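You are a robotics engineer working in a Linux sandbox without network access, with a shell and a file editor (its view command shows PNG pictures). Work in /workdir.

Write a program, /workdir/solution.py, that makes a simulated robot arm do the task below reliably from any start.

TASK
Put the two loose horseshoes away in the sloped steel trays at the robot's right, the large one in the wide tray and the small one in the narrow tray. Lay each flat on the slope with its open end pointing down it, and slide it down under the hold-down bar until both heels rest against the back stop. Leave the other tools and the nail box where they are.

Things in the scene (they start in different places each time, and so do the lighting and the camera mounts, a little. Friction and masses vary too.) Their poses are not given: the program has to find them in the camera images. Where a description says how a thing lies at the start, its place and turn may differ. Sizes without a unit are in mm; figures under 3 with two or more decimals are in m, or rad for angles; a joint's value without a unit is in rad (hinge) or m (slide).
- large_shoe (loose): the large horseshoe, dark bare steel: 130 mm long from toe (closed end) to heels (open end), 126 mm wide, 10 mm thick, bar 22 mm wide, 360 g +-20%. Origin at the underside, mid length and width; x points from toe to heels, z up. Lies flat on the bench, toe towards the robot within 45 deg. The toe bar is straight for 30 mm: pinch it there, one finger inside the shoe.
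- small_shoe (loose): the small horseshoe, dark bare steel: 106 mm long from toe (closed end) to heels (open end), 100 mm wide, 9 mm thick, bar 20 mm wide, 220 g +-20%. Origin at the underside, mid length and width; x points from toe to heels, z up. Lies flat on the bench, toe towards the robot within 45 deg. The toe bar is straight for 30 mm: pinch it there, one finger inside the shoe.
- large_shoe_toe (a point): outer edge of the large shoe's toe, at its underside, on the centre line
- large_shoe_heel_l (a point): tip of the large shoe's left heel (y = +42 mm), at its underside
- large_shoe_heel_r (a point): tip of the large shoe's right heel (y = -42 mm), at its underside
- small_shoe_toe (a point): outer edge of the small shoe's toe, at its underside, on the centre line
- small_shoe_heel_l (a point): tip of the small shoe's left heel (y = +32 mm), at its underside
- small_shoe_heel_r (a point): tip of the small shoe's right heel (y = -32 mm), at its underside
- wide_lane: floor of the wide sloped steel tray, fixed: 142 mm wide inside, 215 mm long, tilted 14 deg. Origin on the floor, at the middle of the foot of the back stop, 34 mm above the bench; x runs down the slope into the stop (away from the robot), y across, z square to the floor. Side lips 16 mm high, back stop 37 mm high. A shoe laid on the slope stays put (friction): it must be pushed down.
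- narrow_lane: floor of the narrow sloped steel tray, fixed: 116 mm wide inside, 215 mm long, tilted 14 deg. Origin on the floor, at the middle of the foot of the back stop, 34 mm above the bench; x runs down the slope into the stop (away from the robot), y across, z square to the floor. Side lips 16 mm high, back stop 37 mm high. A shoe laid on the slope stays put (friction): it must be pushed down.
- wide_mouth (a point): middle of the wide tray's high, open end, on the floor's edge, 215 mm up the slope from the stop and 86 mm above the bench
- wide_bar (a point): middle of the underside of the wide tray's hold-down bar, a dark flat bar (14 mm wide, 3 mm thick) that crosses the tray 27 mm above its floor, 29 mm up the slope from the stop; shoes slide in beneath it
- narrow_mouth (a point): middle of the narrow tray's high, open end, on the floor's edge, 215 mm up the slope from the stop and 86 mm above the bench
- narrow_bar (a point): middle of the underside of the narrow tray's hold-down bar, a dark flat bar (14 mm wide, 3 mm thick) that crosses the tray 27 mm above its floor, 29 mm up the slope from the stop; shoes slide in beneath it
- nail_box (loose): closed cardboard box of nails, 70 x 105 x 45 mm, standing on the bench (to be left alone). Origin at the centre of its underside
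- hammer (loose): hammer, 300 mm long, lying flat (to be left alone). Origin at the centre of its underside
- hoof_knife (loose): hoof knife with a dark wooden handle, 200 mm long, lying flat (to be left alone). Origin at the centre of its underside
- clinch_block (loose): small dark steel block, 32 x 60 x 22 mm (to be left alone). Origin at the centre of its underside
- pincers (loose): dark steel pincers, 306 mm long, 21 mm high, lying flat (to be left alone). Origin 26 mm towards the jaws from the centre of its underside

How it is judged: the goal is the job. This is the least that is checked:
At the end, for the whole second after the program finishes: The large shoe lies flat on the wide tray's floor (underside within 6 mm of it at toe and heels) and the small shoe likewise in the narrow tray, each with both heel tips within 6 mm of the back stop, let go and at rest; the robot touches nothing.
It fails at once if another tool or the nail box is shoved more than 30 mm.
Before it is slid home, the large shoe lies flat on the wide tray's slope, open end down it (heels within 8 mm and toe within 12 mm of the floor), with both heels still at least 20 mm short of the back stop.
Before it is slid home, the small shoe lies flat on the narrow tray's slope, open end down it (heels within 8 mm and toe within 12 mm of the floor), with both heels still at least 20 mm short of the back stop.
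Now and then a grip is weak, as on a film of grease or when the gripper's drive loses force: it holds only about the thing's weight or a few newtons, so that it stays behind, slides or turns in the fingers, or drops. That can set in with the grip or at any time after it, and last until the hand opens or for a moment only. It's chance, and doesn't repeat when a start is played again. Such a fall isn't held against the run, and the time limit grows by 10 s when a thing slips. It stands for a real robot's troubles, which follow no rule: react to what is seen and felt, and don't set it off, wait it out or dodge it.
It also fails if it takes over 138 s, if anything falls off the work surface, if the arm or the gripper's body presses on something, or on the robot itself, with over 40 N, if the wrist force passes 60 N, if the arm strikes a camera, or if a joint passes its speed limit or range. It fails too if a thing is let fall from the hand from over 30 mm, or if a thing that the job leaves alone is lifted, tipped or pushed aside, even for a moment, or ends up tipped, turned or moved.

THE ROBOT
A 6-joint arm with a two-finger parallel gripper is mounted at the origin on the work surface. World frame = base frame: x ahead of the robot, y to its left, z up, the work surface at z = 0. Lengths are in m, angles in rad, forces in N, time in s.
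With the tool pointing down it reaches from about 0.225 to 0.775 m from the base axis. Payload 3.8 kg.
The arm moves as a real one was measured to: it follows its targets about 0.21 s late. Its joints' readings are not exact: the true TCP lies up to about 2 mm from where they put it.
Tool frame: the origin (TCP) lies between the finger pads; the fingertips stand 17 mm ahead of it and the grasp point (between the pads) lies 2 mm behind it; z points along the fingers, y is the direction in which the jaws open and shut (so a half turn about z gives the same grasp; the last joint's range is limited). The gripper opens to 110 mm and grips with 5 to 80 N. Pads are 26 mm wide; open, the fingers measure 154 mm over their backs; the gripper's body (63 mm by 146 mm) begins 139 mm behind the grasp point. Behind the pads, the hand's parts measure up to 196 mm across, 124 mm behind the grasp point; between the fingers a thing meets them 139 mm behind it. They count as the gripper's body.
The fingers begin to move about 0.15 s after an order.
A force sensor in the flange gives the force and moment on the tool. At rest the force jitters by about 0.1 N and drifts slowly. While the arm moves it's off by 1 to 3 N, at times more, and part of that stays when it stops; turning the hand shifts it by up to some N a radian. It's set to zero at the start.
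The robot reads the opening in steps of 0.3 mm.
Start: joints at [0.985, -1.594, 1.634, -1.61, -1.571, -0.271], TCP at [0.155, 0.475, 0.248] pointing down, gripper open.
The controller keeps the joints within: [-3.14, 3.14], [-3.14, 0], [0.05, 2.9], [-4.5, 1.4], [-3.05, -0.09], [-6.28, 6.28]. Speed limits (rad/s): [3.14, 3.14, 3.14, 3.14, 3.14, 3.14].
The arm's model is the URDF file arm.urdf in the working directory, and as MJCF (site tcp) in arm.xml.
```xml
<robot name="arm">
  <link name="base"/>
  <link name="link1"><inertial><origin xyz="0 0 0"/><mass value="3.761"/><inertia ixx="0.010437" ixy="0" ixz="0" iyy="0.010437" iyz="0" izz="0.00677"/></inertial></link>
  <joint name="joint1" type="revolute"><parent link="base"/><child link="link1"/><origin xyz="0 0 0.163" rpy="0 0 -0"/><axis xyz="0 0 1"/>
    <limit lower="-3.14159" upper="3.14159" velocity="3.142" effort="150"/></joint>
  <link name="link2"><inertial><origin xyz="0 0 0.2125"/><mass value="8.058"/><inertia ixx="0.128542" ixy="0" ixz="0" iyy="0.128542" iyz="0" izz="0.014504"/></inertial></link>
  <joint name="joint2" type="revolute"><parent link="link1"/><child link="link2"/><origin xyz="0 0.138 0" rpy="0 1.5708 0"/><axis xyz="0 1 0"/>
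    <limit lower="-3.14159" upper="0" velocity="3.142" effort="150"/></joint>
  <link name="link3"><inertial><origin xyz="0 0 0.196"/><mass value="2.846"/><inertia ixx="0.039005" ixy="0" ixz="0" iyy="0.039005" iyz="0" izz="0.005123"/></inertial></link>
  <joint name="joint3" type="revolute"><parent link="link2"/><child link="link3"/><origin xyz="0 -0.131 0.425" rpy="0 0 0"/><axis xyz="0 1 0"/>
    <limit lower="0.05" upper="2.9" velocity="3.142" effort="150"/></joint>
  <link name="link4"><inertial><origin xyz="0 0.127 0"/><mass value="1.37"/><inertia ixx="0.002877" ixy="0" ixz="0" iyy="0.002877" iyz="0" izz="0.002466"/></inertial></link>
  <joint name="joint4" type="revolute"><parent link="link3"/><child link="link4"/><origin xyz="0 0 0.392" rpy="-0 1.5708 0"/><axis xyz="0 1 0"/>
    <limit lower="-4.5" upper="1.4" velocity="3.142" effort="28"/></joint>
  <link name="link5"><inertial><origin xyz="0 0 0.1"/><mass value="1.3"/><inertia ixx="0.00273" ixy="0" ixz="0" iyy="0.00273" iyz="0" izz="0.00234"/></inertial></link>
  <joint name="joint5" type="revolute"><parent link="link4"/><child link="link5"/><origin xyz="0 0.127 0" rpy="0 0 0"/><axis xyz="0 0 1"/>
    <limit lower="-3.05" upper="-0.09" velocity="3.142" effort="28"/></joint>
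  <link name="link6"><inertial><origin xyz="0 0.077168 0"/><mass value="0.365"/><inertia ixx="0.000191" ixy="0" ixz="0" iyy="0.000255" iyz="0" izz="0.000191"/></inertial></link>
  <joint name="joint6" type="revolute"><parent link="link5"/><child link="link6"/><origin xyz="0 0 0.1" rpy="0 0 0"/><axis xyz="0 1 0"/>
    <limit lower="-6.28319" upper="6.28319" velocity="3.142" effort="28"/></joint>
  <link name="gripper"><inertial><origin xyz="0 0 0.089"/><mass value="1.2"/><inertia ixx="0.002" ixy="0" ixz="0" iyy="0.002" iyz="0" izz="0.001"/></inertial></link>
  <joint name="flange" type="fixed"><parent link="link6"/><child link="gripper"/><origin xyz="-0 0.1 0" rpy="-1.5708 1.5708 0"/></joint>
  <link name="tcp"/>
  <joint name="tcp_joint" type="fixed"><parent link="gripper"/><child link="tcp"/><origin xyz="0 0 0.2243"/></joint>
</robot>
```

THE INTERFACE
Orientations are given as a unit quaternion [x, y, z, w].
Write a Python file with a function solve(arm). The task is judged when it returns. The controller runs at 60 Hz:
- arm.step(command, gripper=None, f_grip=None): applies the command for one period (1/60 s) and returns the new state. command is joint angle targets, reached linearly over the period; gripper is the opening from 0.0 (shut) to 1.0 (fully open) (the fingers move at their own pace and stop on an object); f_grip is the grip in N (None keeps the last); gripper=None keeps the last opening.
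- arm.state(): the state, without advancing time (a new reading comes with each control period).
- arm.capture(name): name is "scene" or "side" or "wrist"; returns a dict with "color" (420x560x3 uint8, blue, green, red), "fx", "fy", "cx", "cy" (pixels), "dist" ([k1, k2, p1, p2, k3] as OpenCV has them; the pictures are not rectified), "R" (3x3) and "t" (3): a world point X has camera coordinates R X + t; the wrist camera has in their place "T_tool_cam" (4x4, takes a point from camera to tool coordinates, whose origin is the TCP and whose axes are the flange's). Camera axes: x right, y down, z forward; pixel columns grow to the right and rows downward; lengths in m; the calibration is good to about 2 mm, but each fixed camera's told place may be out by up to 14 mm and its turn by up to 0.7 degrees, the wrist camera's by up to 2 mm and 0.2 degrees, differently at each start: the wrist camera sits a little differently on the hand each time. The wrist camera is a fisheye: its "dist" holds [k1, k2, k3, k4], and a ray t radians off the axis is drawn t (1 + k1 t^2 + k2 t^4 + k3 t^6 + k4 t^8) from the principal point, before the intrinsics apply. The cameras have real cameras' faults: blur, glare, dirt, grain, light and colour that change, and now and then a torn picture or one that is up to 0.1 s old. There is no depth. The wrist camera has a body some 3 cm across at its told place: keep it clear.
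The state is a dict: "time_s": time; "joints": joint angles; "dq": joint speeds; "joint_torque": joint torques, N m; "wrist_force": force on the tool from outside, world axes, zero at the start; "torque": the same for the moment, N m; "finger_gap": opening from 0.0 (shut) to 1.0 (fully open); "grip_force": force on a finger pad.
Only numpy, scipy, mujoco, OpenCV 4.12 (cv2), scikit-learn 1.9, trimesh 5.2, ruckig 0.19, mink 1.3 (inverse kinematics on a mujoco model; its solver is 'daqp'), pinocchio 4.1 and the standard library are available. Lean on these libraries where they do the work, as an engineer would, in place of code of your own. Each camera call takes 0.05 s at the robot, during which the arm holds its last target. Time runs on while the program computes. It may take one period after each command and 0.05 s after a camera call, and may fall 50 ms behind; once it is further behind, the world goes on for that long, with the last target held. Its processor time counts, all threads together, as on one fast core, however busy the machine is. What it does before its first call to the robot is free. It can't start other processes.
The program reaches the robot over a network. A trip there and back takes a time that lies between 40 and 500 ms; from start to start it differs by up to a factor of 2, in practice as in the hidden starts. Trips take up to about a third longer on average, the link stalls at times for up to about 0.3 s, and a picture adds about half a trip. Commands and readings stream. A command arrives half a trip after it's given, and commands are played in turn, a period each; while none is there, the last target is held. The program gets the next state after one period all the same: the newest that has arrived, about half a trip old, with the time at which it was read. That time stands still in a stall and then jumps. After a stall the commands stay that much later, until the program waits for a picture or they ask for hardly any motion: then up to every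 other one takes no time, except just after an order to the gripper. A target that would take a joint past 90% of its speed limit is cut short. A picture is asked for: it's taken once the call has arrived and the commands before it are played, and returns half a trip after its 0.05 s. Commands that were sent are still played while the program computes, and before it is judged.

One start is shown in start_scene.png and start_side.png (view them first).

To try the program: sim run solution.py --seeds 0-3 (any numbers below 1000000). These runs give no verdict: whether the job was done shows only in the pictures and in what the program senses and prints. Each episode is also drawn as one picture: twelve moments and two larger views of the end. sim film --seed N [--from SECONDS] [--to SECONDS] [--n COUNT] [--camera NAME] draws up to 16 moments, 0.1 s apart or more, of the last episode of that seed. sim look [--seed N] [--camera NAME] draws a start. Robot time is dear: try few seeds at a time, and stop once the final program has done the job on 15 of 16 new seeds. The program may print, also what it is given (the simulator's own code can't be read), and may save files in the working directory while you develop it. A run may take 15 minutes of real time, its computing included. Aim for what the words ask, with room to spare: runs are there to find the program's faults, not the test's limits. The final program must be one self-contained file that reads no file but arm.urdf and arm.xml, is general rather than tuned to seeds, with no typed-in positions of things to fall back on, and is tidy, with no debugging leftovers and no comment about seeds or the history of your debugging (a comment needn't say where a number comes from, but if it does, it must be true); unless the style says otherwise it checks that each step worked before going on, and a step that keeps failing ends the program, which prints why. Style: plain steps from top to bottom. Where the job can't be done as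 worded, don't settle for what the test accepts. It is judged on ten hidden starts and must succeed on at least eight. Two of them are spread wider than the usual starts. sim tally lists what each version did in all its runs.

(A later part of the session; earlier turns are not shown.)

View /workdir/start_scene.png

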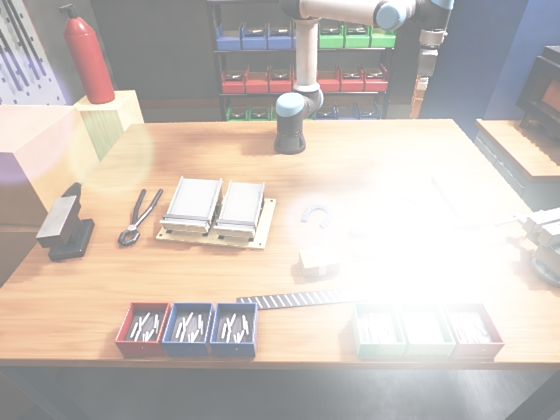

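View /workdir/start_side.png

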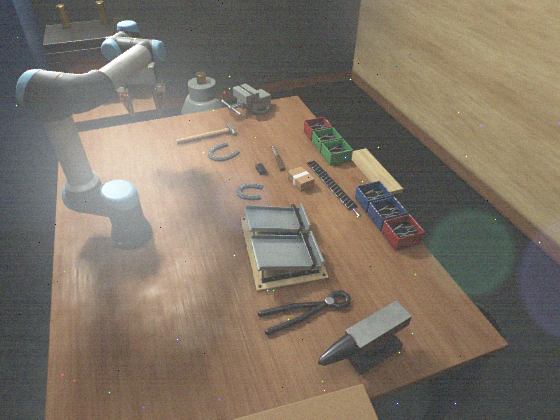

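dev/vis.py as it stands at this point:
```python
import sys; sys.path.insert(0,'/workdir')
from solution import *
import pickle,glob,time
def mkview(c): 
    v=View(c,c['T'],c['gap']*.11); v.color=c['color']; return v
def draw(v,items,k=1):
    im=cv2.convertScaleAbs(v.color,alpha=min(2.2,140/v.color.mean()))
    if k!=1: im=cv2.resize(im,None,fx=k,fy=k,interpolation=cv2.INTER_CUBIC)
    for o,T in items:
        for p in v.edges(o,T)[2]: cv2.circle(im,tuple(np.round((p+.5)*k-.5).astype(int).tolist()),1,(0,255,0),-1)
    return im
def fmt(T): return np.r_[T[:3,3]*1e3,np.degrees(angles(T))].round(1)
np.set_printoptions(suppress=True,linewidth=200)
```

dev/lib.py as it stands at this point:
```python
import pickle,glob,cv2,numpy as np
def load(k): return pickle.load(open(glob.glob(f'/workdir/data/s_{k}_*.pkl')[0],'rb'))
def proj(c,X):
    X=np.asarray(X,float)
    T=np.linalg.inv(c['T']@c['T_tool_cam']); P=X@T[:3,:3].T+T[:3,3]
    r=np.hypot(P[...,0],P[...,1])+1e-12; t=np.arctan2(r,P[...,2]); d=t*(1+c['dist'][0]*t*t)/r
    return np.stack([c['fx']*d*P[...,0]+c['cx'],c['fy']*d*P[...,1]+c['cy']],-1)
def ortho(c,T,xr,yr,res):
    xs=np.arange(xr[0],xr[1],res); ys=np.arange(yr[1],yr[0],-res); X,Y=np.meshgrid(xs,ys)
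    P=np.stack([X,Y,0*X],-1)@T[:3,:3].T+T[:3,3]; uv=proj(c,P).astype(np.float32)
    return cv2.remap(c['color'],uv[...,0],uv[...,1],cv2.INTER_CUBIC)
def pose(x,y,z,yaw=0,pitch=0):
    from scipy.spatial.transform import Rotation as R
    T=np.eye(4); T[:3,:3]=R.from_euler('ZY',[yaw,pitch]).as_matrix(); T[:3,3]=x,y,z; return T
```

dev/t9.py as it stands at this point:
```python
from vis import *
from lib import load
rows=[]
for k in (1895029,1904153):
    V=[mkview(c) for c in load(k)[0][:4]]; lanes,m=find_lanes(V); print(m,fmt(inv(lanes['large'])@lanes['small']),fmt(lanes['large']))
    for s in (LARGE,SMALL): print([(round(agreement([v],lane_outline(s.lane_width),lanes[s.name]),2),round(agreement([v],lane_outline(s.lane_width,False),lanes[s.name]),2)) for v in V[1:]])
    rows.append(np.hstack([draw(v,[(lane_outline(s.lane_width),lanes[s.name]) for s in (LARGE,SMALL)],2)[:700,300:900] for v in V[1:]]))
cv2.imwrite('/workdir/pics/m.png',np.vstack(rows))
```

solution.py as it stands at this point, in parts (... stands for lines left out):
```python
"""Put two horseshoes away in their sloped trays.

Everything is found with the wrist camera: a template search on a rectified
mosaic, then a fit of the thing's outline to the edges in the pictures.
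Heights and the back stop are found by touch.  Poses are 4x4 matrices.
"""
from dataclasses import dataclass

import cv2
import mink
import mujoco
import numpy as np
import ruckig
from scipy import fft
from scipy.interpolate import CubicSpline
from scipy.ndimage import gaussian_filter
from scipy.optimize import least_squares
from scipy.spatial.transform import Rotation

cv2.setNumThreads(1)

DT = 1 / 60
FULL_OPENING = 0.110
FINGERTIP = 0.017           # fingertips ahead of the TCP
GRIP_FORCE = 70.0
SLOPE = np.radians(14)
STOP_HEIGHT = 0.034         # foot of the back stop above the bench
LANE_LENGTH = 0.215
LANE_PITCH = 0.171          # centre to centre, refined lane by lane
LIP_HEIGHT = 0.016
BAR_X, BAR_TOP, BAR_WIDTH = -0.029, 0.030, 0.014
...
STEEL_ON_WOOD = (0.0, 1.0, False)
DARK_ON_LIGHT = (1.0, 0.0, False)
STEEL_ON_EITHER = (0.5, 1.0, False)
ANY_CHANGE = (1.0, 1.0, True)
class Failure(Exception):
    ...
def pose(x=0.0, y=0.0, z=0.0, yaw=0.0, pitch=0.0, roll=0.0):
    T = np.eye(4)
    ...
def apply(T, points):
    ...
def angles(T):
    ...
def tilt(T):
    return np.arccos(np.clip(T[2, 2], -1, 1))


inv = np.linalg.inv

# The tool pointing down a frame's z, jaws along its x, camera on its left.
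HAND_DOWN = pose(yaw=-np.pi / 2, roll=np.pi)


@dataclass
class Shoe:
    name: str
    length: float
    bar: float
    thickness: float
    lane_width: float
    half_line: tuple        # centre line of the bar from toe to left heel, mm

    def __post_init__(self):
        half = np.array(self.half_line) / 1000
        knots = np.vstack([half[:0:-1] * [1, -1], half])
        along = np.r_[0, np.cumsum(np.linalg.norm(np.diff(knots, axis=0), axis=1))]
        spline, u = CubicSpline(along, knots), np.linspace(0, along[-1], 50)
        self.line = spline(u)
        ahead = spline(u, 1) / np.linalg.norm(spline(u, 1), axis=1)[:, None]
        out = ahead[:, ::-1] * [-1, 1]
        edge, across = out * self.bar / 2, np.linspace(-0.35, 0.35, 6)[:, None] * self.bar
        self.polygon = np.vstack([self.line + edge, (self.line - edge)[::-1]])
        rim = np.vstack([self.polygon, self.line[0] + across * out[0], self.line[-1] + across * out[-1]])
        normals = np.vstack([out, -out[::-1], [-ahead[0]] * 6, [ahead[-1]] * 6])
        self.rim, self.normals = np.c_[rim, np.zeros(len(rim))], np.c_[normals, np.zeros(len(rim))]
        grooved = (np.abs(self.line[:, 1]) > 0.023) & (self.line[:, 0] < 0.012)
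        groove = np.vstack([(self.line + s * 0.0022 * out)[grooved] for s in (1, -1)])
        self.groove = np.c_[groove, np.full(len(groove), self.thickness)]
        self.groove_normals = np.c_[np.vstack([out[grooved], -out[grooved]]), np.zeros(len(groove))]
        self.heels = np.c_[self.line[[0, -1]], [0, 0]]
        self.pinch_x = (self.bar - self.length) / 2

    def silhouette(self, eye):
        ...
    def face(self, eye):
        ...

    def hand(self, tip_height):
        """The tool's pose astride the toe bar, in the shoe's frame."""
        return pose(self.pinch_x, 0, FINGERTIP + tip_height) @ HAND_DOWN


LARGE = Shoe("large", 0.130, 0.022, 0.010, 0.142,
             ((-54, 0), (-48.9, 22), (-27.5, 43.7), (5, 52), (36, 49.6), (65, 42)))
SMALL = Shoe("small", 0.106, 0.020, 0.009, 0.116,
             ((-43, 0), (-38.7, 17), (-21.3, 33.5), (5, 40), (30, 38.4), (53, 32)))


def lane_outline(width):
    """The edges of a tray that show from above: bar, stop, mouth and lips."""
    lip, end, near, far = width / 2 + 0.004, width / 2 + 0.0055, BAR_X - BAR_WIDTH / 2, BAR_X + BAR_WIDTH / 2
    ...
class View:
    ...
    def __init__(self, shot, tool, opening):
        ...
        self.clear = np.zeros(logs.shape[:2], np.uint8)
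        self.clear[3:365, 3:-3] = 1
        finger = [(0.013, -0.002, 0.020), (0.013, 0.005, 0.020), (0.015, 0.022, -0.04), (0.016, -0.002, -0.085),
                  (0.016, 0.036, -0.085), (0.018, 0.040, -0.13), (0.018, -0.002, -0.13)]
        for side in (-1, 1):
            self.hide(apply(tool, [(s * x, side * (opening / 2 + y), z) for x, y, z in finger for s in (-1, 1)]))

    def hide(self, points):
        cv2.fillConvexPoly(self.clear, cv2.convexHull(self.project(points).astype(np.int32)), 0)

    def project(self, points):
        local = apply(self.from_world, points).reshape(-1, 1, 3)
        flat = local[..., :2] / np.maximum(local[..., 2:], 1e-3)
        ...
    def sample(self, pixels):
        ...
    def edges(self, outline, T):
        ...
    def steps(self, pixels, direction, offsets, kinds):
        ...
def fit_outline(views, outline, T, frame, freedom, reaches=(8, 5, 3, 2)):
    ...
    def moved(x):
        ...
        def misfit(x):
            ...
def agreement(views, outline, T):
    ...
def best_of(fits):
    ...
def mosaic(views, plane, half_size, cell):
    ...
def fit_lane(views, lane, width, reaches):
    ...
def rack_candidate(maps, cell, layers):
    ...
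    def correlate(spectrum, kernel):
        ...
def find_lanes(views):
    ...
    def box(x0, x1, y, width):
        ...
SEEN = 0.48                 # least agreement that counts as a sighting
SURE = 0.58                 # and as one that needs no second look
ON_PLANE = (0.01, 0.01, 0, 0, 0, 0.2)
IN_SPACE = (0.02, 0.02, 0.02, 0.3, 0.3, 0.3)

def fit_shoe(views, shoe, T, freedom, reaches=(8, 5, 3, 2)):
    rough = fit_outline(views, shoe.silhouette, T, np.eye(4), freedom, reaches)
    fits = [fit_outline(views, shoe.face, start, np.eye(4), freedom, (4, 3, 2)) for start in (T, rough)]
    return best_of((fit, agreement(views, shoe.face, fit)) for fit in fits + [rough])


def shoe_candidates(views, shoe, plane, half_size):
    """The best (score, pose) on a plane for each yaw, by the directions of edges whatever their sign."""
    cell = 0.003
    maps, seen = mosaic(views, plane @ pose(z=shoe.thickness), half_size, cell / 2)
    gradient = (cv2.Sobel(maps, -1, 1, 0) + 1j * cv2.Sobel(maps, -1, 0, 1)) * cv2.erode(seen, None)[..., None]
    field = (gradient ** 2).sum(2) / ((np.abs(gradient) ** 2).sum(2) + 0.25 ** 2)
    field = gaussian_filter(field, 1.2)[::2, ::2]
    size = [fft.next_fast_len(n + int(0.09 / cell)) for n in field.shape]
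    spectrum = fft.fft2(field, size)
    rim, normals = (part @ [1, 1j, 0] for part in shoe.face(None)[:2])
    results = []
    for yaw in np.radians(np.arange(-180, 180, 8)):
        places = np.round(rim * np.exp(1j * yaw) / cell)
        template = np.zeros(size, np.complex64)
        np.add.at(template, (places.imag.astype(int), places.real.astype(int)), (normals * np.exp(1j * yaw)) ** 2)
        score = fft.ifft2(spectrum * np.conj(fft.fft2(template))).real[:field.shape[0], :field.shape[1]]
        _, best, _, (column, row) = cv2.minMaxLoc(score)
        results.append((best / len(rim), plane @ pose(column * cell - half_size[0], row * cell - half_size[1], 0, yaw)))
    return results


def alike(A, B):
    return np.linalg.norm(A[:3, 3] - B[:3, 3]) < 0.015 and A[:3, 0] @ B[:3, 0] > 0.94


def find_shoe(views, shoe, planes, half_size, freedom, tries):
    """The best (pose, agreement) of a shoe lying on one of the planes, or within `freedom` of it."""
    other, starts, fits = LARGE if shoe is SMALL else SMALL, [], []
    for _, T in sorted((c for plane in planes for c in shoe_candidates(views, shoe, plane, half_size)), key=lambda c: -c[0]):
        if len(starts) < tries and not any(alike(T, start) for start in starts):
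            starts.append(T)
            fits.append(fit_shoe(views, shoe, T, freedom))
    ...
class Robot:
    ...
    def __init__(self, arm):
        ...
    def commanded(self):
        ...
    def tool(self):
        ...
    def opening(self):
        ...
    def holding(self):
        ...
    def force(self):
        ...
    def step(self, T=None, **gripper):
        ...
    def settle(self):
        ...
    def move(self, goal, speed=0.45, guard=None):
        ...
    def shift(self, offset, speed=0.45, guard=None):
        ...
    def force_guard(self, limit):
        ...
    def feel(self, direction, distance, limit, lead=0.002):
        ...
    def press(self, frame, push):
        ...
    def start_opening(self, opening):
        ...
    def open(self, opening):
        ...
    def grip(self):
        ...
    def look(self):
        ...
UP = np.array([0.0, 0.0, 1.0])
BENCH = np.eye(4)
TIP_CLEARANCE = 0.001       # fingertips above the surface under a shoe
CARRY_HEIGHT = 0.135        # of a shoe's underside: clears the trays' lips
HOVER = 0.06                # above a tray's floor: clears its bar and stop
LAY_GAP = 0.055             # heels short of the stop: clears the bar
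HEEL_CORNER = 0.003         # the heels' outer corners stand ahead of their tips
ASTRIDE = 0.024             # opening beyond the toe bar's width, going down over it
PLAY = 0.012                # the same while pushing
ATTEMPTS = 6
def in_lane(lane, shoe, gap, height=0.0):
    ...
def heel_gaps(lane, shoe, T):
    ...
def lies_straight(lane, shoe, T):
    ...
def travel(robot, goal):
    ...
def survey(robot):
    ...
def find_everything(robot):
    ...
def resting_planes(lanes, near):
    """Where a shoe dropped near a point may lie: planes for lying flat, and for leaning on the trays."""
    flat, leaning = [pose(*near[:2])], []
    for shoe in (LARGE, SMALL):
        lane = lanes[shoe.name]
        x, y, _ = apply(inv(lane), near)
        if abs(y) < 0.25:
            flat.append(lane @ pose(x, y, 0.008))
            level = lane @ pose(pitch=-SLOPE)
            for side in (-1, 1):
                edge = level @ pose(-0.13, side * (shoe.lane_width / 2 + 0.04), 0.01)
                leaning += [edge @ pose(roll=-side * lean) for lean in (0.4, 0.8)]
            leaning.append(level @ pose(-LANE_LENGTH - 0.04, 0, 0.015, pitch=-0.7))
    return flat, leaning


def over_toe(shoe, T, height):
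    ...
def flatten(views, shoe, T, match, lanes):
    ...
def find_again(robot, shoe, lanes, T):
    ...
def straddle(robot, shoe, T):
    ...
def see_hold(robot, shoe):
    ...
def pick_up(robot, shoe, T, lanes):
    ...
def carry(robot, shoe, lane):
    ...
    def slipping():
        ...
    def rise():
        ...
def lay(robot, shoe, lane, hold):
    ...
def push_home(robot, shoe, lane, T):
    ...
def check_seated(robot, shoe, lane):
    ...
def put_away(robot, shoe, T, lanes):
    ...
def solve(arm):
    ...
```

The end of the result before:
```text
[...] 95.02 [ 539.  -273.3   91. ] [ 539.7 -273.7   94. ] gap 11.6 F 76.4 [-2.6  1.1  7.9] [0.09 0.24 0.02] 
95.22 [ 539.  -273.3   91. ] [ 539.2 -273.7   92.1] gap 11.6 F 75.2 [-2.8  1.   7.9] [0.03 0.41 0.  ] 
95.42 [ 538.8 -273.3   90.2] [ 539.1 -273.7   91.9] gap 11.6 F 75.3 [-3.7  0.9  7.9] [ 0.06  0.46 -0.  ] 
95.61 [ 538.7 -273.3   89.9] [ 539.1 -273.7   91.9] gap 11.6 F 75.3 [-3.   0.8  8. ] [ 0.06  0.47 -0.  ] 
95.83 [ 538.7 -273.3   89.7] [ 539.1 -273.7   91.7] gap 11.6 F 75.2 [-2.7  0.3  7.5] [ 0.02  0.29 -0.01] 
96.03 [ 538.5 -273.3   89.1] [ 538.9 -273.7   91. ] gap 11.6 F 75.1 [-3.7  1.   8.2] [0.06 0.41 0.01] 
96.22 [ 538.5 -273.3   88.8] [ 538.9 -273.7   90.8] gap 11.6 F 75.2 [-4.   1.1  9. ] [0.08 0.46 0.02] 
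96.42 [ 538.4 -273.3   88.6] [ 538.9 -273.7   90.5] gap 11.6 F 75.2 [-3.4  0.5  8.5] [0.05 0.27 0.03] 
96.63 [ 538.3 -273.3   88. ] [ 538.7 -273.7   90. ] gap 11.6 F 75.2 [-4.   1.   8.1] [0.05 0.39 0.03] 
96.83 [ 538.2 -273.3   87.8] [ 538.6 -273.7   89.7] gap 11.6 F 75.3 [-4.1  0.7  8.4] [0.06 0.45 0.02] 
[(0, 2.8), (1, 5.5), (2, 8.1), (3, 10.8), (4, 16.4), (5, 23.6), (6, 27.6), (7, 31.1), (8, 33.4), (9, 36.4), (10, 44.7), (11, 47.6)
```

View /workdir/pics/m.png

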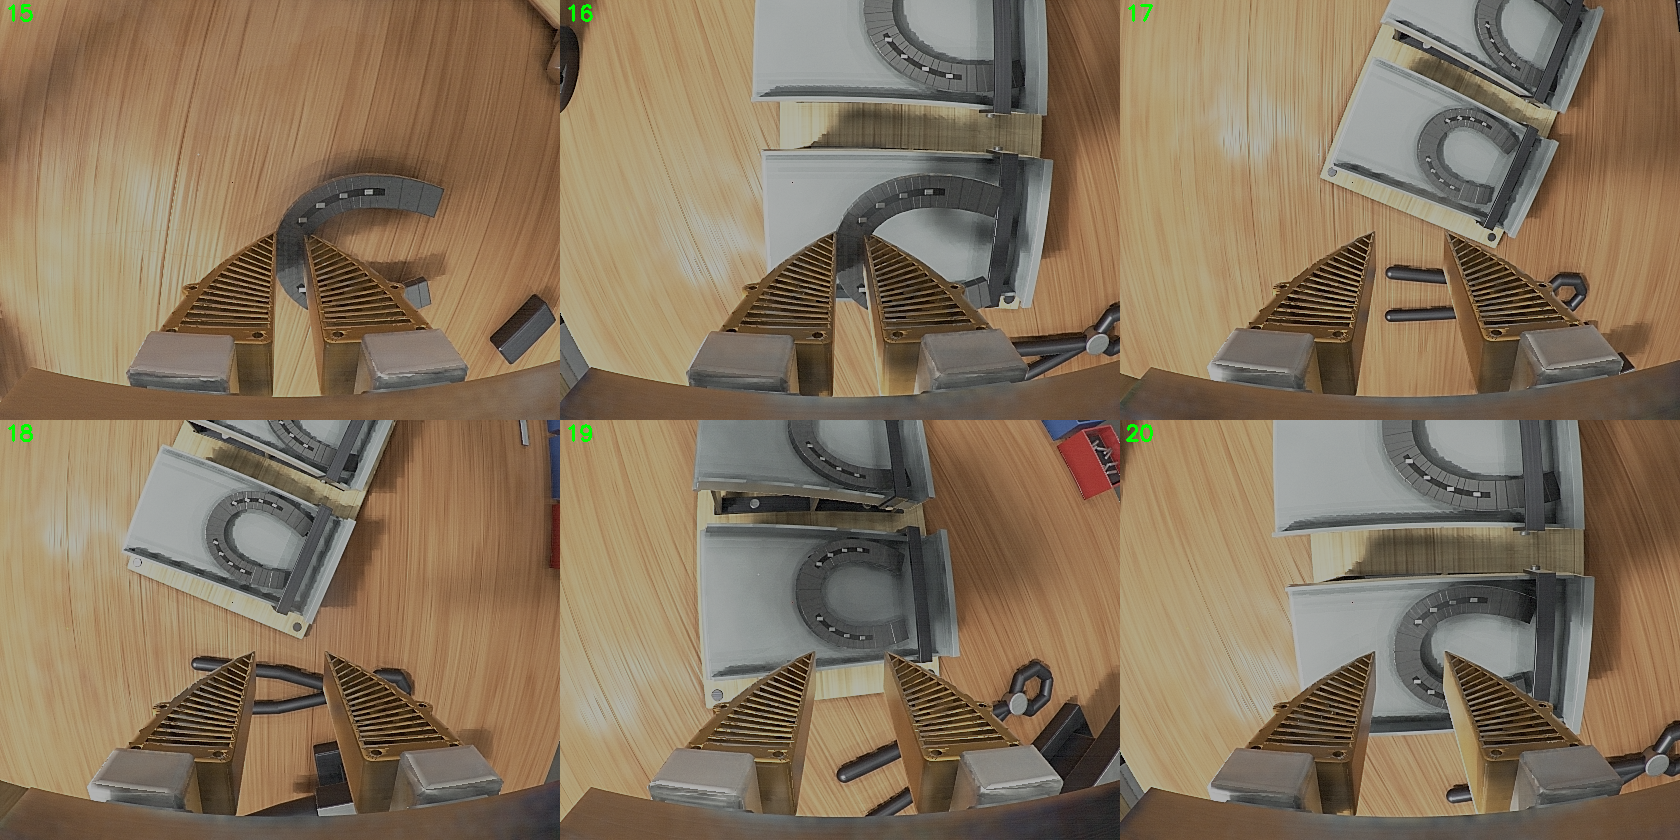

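```bash
cd /workdir; cat > dev/t11.py <<'EOF'
from vis import *
from lib import load
import solution as S
R=np.radians
cases=[(1997374,SMALL,(17,18),None),(1946144,LARGE,(7,8),None),(1943747,LARGE,(7,8),None),(1947646,LARGE,(7,8,9,10),None),(1998353,LARGE,(7,8),None),(1997374,LARGE,(7,8),None),(1820792,LARGE,(10,11),None),(1997374,LARGE,(-1,-2),None),(1993607,SMALL,(-1,-2),None),(1998353,SMALL,(-1,-2),None)]
ims=[]
for k,s,ids,_ in cases:
    sh=load(k)[0]; V=[mkview(c) for c in sh[:4]]; lanes,_=find_lanes(V); W=[mkview(sh[i]) for i in ids]
    near=np.r_[W[0].tool[:2,3]+[.05,.06],.1] if ids[0]>0 else apply(lanes[s.name],(-.12,0,.05))
    flat,lean=resting_planes(lanes,near); t=time.process_time()
    T,m=find_shoe(W,s,flat,(.14,.14),IN_SPACE,5); t=time.process_time()-t
    print(k,s.name,fmt(T),'%.2f t %.1f'%(m,t),fmt(inv(lanes[s.name])@T))
    if m<SURE:
        T2,m2=find_shoe(W,s,lean,(.12,.12),IN_SPACE,5); print('    lean',fmt(T2),'%.2f'%m2); T,m=best_of([(T,m),(T2,m2)])
    im=draw(W[0],[(s.face,T)],2); c=np.clip(W[0].project(T[:3,3])*2-180,0,[760,480]).astype(int); ims.append(im[c[1]:c[1]+360,c[0]:c[0]+360])
cv2.imwrite('/workdir/pics/m.png',np.vstack([np.hstack(ims[:5]),np.hstack(ims[5:])]))
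EOF
python dev/t11.py; cp solution.py dev/v2.py; python - <<'EOF'
s=open('solution.py').read()
a=s.index("def shoe_candidates"); b=s.index("def alike")
s=s[:a]+'''def shoe_candidates(views, shoe, plane, half_size):
    """The best (score, pose) on a plane for each yaw: edges along the shoe's, and darkness within them."""
    cell = 0.003
    maps, seen = mosaic(views, plane @ pose(z=shoe.thickness), half_size, cell / 2)
    gradient = (cv2.Sobel(maps, -1, 1, 0) + 1j * cv2.Sobel(maps, -1, 0, 1)) * cv2.erode(seen, None)[..., None]
    directions = (gradient ** 2).sum(2) / ((np.abs(gradient) ** 2).sum(2) + 0.25 ** 2)
    around = gaussian_filter(maps[..., 0] * seen, 12) / (gaussian_filter(np.float32(seen), 12) + 1e-3)
    darkness = np.tanh((around - maps[..., 0]) / 0.15) * seen
    fields = np.array([gaussian_filter(field, 1.2)[::2, ::2] for field in (directions, darkness)])
    rows, columns = fields.shape[1:]
    size = [fft.next_fast_len(n + int(0.09 / cell)) for n in (rows, columns)]
    spectra = fft.fft2(fields, size)
    rim, normals = (part @ [1, 1j, 0] for part in shoe.face(None)[:2])
    band = (shoe.rim - 0.005 * shoe.normals) @ [1, 1j, 0]
    results = []
    for yaw in np.radians(np.arange(-180, 180, 8)):
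        turn, templates = np.exp(1j * yaw), np.zeros([2] + size, np.complex64)
        for template, points, values in zip(templates, (rim, band), ((normals * turn) ** 2, 0.5)):
            places = np.round(points * turn / cell)
            np.add.at(template, (places.imag.astype(int), places.real.astype(int)), values / len(points))
        score = fft.ifft2((spectra * np.conj(fft.fft2(templates))).sum(0)).real[:rows, :columns]
        _, best, _, (column, row) = cv2.minMaxLoc(score)
        results.append((best, plane @ pose(column * cell - half_size[0], row * cell - half_size[1], 0, yaw)))
    return results


'''+s[b:]
s=s.replace("            flat.append(lane @ pose(x, y, 0.008))","            flat += [lane @ pose(x, y, height) for height in (0, LIP_HEIGHT)]")
open('solution.py','w').write(s)
EOF
echo; python dev/t11.py
```

View /workdir/pics/m.png

```text
1997374 small [ 461.8 -385.7   51.6  -44.2   15.4   -4.1] 0.43 t 1.7 [-81.3  14.5  -2.1 -20.9   2.3   1.1]
    lean [ 461.3 -392.9   23.9  -27.3  -11.9   16.6] 0.46
1946144 large [563.7 -29.3  48.1 -10.7  27.9 -25.8] 0.43 t 1.3 [-125.4   75.1  -16.7   -9.5   14.1  -23.2]
    lean [574.3 -17.6  65.3  -0.1  27.3 -50.1] 0.43
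1943747 large [ 525.9 -155.8   74.2   -9.8   14.6   15.6] 0.68 t 1.7 [-133.4   63.8    8.2    8.3    0.7   13.6]
1947646 large [478.2 -54.7  83.5   7.3  13.6  14.9] 0.69 t 2.6 [-170.4  219.7    8.5   22.8    0.7    9.4]
1998353 large [565.5 -53.9  74.1   6.7  13.1  12.9] 0.65 t 1.9 [-129.8   50.4    8.9    7.    -0.8   11.1]
1997374 large [453.1  -6.9   0.4  41.9   1.4   0.7] 0.74 t 1.5 [-213.7  187.7  -87.9   65.6   -4.4  -12. ]
1820792 large [ 568.9 -316.5   52.8   -3.3    6.9    4. ] 0.53 t 1.8 [-64.8 -14.8   3.2   4.2  -7.1   3. ]
    lean [ 542.4 -427.1   43.6  164.8   -3.   -21.6] 0.37
1997374 large [ 527.5 -243.    47.6  -22.9   11.2    2.3] 0.60 t 1.7 [-67.9   0.6  -2.9   0.5  -2.8   2.1]
1993607 small [604.5 -99.7  59.8 -38.8  10.    8.6] 0.40 t 1.2 [-70.6  16.8   9.  -20.3  -3.1  13.5]
    lean [ 519.9 -157.4   82.6  -11.8   -6.5   46.6] 0.45
1998353 small [ 617.7 -285.    -3.    11.5   -1.7    1.5] 0.41 t 1.8 [-52.   -7.  -51.1  14.2 -15.3  -1.9]
    lean [ 610.7 -207.8   69.9   -6.7   -7.3  -45. ] 0.42

1997374 small [ 456.3 -395.    67.1  -20.7   16.6   -4.4] 0.50 t 2.1 [-86.5   3.8  12.5   1.6   2.6  -4.8]
    lean [ 461.3 -392.9   23.9  -27.3  -11.9   16.6] 0.46
1946144 large [573.6 -33.8  83.3  -0.5  29.5 -26.8] 0.38 t 2.0 [-124.3   70.6   19.9   -0.2   15.5  -26.8]
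    lean [573.4 -22.5  65.  -24.9  -2.6 -44.7] 0.46
1943747 large [ 526.  -155.8   74.2   -9.7   14.4   15.4] 0.69 t 2.3 [-133.3   63.7    8.2    8.4    0.5   13.3]
1947646 large [475.9 -57.7  70.8  11.1   9.6  11.8] 0.50 t 2.5 [-168.6  216.2   -4.1   26.9   -2.8    5.4]
    lean [477.6 -55.   80.9   8.   14.4  12.3] 0.69
1998353 large [565.4 -53.9  73.6   6.8  13.1  12.7] 0.65 t 2.5 [-129.8   50.4    8.4    7.1   -0.8   10.9]
1997374 large [452.8  -6.7   0.   39.2   0.5  -2.5] 0.74 t 2.0 [-213.9  187.8  -88.3   63.2   -5.9  -14.9]
1820792 large [ 571.1 -318.3   68.    -8.6    3.8   -9. ] 0.44 t 2.2 [-66.1 -16.3  18.6  -1.1 -10.2  -8.8]
    lean [ 453.  -404.2   41.9  -12.     3.1   26.6] 0.40
1997374 large [ 527.3 -243.1   47.1  -23.5   13.2    0.2] 0.59 t 2.2 [-67.9   0.5  -3.5  -0.1  -0.8   0.2]
1993607 small [ 626.  -116.4   92.4  -12.9   34.5    8.2] 0.45 t 1.9 [-53.6   7.7  46.8   4.6  20.6   6.8]
    lean [ 599.  -111.7  -28.6 -112.3  -41.2   -3.4] 0.42
1998353 small [ 626.9 -286.4   36.1   -2.2   14.9    0.9] 0.42 t 1.8 [-52.5  -8.  -10.9   0.    0.9   0.8]
    lean [ 624.1 -282.6   14.9    2.8    0.9   17.2] 0.42
```

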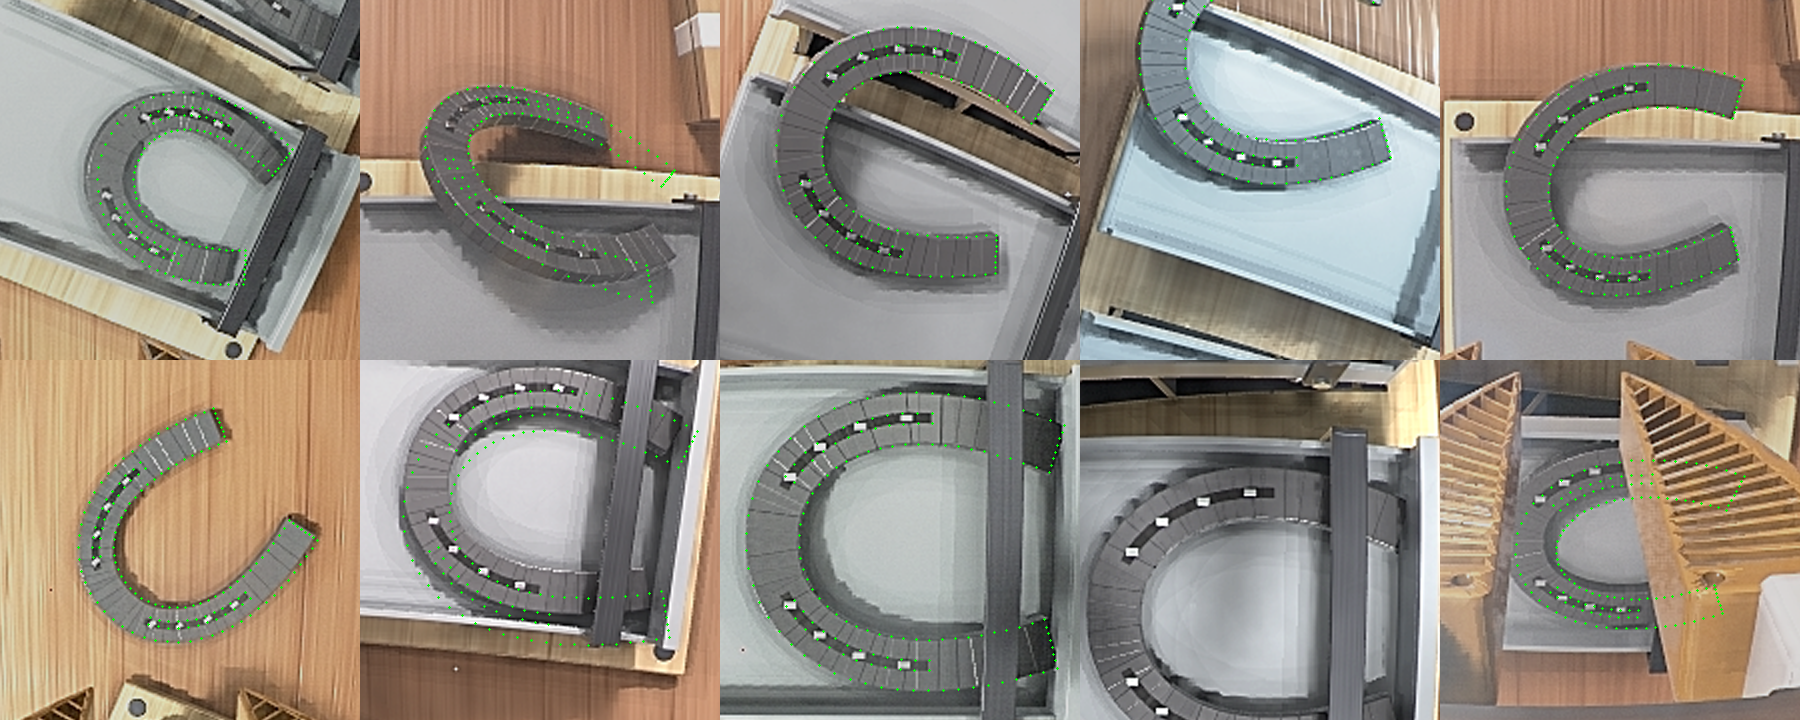

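```bash
cd /workdir; cp dev/v2.py solution.py; python - <<'EOF'
s=open('solution.py').read()
s=s.replace("from dataclasses import dataclass\n","from dataclasses import dataclass\nfrom functools import cached_property\n").replace("import least_squares","import differential_evolution, least_squares")
s=s.replace('''to left heel, mm
''','''to left heel, mm
    half_nails: tuple       # nail holes of the left branch, mm
''')
s=s.replace("(36, 49.6), (65, 42)))","(36, 49.6), (65, 42)),\n             ((-46.5, 27.2), (-34.2, 39.8), (-18, 47.9), (1.2, 52)))")
s=s.replace("(30, 38.4), (53, 32)))","(30, 38.4), (53, 32)),\n             ((-34.7, 24.6), (-23.6, 33.3), (-9.5, 38.4), (6.1, 40.1)))")
s=s.replace('''        self.heels = ''','''        self.nails = np.array([(x / 1000, s * y / 1000, self.thickness) for x, y in self.half_nails for s in (1, -1)])
        self.heels = ''')
s=s.replace('''    def hide(self''','''    @cached_property
    def marks(self):
        """Softened maps of edge direction (doubled angle), thin dark lines and small bright spots."""
        gradient = cv2.Sobel(self.maps, -1, 1, 0) + 1j * cv2.Sobel(self.maps, -1, 0, 1)
        direction = (gradient ** 2).sum(2) / ((np.abs(gradient) ** 2).sum(2) + 0.15 ** 2)
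        disc = cv2.getStructuringElement(cv2.MORPH_ELLIPSE, (9, 9))
        dark, bright = (np.tanh(cv2.morphologyEx(self.maps[..., 0], op, disc) / 0.3) for op in (cv2.MORPH_BLACKHAT, cv2.MORPH_TOPHAT))
        marks = np.dstack([direction.real, direction.imag, dark, bright]) * self.clear[..., None]
        return cv2.GaussianBlur(marks.astype(np.float32), (0, 0), 1.5)

    def hide(self''')
s=s.replace('''def alike(''','''def explore(views, shoe, T):
    """The pose within some 3 cm and 30 degrees of T that best explains the pictures' rims, grooves and nail holes."""
    n = len(shoe.polygon)
    rim = shoe.rim[:n:2] + [0, 0, shoe.thickness]
    points = np.vstack([rim, shoe.groove.reshape(2, -1, 3).mean(0), shoe.nails])

    def cost(x):
        turns = Rotation.from_euler("ZYX", x[3:].T).as_matrix()
        world = apply(T, points @ turns.transpose(0, 2, 1) + x[:3].T[:, None])
        score = 0
        for view in views:
            pixels = view.project(world).astype(np.float32)
            marks = cv2.remap(view.marks, pixels, None, cv2.INTER_LINEAR)
            tangent = np.gradient(pixels[:, :len(rim)] @ [1, 1j], axis=1)
            edges = -(marks[:, :len(rim), :2] @ [1, -1j] * (tangent / np.abs(tangent)) ** 2).real
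            nails = len(shoe.nails)
            score += edges.mean(1) + 0.6 * marks[:, len(rim):-nails, 2].mean(1) + 0.6 * marks[:, -nails:, 3].mean(1)
        return -score

    bounds = [(-b, b) for b in (0.02, 0.02, 0.03, 0.5, 0.5, 0.5)]
    found = differential_evolution(cost, bounds, popsize=20, maxiter=60, tol=0.02, mutation=(0.4, 0.8), recombination=0.9,
                                   polish=False, vectorized=True, updating="deferred", x0=np.zeros(6), rng=0)
    return T @ pose(*found.x), -found.fun / len(views)


def alike(''')
open('solution.py','w').write(s)
EOF
cat > dev/t11.py <<'EOF'
from vis import *
from lib import load
cases=[(1997374,SMALL,(17,18),None),(1946144,LARGE,(7,8),None),(1943747,LARGE,(7,8),None),(1947646,LARGE,(7,8,9,10),None),(1998353,LARGE,(7,8),None),(1997374,LARGE,(7,8),None),(1820792,LARGE,(10,11),None),(1997374,LARGE,(-1,-2),None),(1993607,SMALL,(-2,-1),None),(1998353,SMALL,(-2,-1),None)]
ims=[]
for k,s,ids,_ in cases:
    sh=load(k)[0]; V=[mkview(c) for c in sh[:4]]; lanes,_=find_lanes(V); W=[mkview(sh[i]) for i in ids]
    near=np.r_[W[0].tool[:2,3]+[.05,.06],.1] if ids[0]>0 else apply(lanes[s.name],(-.12,0,.05))
    flat,lean=resting_planes(lanes,near); res=[]; print(k,s.name)
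    for planes in (flat,lean):
        if not planes: continue
        C=sorted((c for p in planes for c in shoe_candidates(W,s,p,(.14,.14))),key=lambda c:-c[0]); st=[]
        for sc,T in C:
            if len(st)<3 and not any(alike(T,x) for x in st):
                st.append(T); t=time.process_time(); H,e=explore(W,s,T); t=time.process_time()-t; H,m=fit_shoe(W,s,H,IN_SPACE,(3,2)); res.append((H,m)); print('   %.2f'%sc,fmt(H),'e %.2f m %.2f t %.2f'%(e,m,t))
    T,m=best_of(res)
    im=draw(W[0],[(s.face,T)],2); c=np.clip(W[0].project(T[:3,3])*2-180,0,[760,480]).astype(int); ims.append(im[c[1]:c[1]+360,c[0]:c[0]+360])
cv2.imwrite('/workdir/pics/m.png',np.vstack([np.hstack(ims[:5]),np.hstack(ims[5:])]))
EOF
python dev/t11.py
```

View /workdir/pics/m.png

```text
1997374 small
   0.43 [ 454.  -395.    50.2  -26.     8.3   -1.1] e 1.19 m 0.63 t 0.25
   0.37 [ 454.1 -394.8   49.5  -26.     8.5    0.4] e 0.91 m 0.63 t 0.11
   0.34 [ 454.1 -395.    50.3  -25.8    8.    -0.8] e 1.19 m 0.63 t 0.13
   0.39 [ 421.3 -591.8   10.8 -178.1   24.6  -14.1] e 0.70 m 0.47 t 0.12
   0.37 [ 454.1 -395.    50.2  -25.8    7.9   -1.1] e 1.19 m 0.63 t 0.16
   0.35 [ 529.2 -287.3   50.9  113.4  -44.9  -37.2] e 0.75 m 0.34 t 0.17
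1946144 large
   0.29 [567.3 -26.4  53.4  -1.6  28.2 -30. ] e 0.75 m 0.51 t 0.33
   0.29 [570.9 -23.   58.7  -1.9  28.1 -39.6] e 0.74 m 0.69 t 0.22
   0.28 [570.7 -23.   59.6  -2.1  28.  -39.7] e 0.74 m 0.70 t 0.24
   0.32 [571.  -22.9  60.7  -3.2  25.8 -40.5] e 0.82 m 0.71 t 0.21
   0.31 [570.6 -23.1  60.6  -2.   28.3 -39.8] e 1.00 m 0.70 t 0.24
   0.28 [574.4 -22.7  71.4 -18.6   1.5 -45.1] e 0.70 m 0.53 t 0.28
1943747 large
   0.46 [ 525.9 -155.7   74.1   -9.8   14.4   15.6] e 1.11 m 0.69 t 0.25
   0.34 [ 517.3 -156.1   63.8   -9.5   32.4   -1.9] e 0.90 m 0.52 t 0.12
   0.31 [ 523.1 -152.9   -0.7  -19.8   18.    -1.4] e 0.69 m 0.41 t 0.13
   0.39 [ 548.1 -183.9   24.7  164.7   -0.1  -49.9] e 0.68 m 0.41 t 0.11
   0.34 [ 526.  -155.8   74.3   -9.7   14.5   15.8] e 1.10 m 0.69 t 0.15
   0.33 [ 521.1 -163.5   62.6  -12.8   15.9  -21.3] e 0.87 m 0.46 t 0.13
1947646 large
   0.31 [ 552.1 -129.5   18.7  162.9  -10.3   -9.3] e 0.43 m 0.33 t 0.34
   0.31 [ 551.6 -122.8   41.   173.8  -21.3   -5.3] e 0.38 m 0.37 t 0.22
   0.30 [ 446.5 -152.9   22.6    0.3   25.3  -13.3] e 0.46 m 0.33 t 0.15
   0.38 [478.2 -54.7  83.3   7.3  13.6  14.8] e 0.67 m 0.69 t 0.37
   0.32 [478.2 -54.7  83.4   7.3  13.5  14.9] e 0.67 m 0.69 t 0.27
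   0.30 [ 457.1 -155.8   81.7    1.8  -19.6   25.2] e 0.51 m 0.31 t 0.13
1998353 large
   0.45 [565.5 -53.8  74.    6.8  13.1  13.3] e 1.15 m 0.65 t 0.28
   0.35 [565.4 -53.9  74.1   6.8  13.2  13.2] e 1.14 m 0.65 t 0.22
   0.34 [562.3 -69.   50.4   4.6  16.8 -33. ] e 0.66 m 0.44 t 0.19
   0.39 [565.5 -53.9  74.1   6.8  13.2  13. ] e 1.08 m 0.65 t 0.26
   0.28 [567.  -65.5  69.1  -5.5  -3.  -34.9] e 0.72 m 0.41 t 0.16
   0.28 [565.5 -53.9  74.1   6.7  13.1  12.9] e 1.08 m 0.65 t 0.19
1997374 large
   0.62 [452.4  -7.4  -2.6  41.3   2.6  -1. ] e 1.42 m 0.73 t 0.23
   0.40 [458.   -4.   23.3  42.8   5.9  25.7] e 0.75 m 0.61 t 0.24
   0.38 [452.4  -7.4  -2.6  41.3   2.3  -1. ] e 1.42 m 0.73 t 0.14
   0.44 [452.4  -7.4  -2.6  41.3   2.5  -1.1] e 1.43 m 0.73 t 0.13
   0.37 [452.4  -7.4  -2.6  41.2   2.5  -1. ] e 1.41 m 0.73 t 0.19
   0.36 [452.4  -7.5  -2.6  41.3   2.6  -1.4] e 1.37 m 0.73 t 0.17
1820792 large
   0.35 [ 575.7 -342.3   18.   103.1   26.7   25.6] e 0.57 m 0.36 t 0.33
   0.34 [ 565.8 -302.1   51.1  -10.2   13.7   -1.8] e 0.64 m 0.62 t 0.17
   0.34 [ 587.  -332.5   33.9  142.8  -20.2   19.8] e 0.52 m 0.33 t 0.20
   0.39 [ 516.2 -420.    35.8   -8.4   16.6   17.4] e 0.80 m 0.35 t 0.13
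   0.37 [ 515.7 -420.6   34.5   -7.    13.8   17.2] e 0.80 m 0.35 t 0.14
   0.35 [ 523.8 -427.9   31.3  144.2   -2.8  -39.6] e 0.71 m 0.36 t 0.14
1997374 large
   0.36 [ 545.9 -234.3   44.4 -152.6  -32.9  -11.4] e 0.33 m 0.42 t 0.43
   0.35 [ 522.8 -252.3   35.6   79.3  -26.7    5.4] e 0.39 m 0.32 t 0.25
   0.35 [ 527.2 -243.    46.7  -23.5   12.8    0.3] e 0.65 m 0.59 t 0.14
   0.37 [ 525.2 -282.6   -8.3   78.2   24.6   12.6] e 0.46 m 0.31 t 0.17
   0.36 [ 528.1 -275.2    6.9   79.9    1.4   16.9] e 0.44 m 0.33 t 0.22
   0.34 [ 519.9 -286.1  -26.2   87.9   29.3   26.2] e 0.45 m 0.27 t 0.18
1993607 small
   0.32 [ 613.8 -120.1   51.8  -17.3   16.2   -9.9] e 0.61 m 0.59 t 0.24
   0.32 [ 612.1 -119.2   48.4  -17.4   21.5   -3.4] e 0.57 m 0.59 t 0.19
   0.30 [ 580.5 -109.9  -18.3  -20.3  -18.8    6.9] e 0.50 m 0.36 t 0.17
   0.33 [ 543.6 -300.4   29.1   56.4  -29.6    7.7] e 0.50 m 0.39 t 0.16
   0.32 [ 531.2 -149.4   73.3   -9.3  -24.3   76.4] e 0.90 m 0.54 t 0.18
   0.32 [ 574.7 -154.9   82.5  165.7  -10.   -75.8] e 0.88 m 0.58 t 0.15
1998353 small
   0.31 [ 624.3 -276.7   46.2   -0.6   11.8   -0.9] e 0.91 m 0.60 t 0.25
   0.31 [ 628.7 -275.3   42.9 -124.9   22.     5.8] e 0.41 m 0.37 t 0.28
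   0.31 [ 616.5 -285.6   29.9   -1.9   25.8  -28.3] e 0.70 m 0.44 t 0.20
   0.32 [ 596.7 -129.8  -12.9   13.9   14.8   -6.7] e 0.38 m 0.31 t 0.17
   0.31 [ 621.9 -273.4   39.5 -122.7   20.8  -12. ] e 0.45 m 0.39 t 0.14
   0.31 [ 624.6 -277.4   49.7 -133.4   11.7    4.9] e 0.42 m 0.41 t 0.24
```

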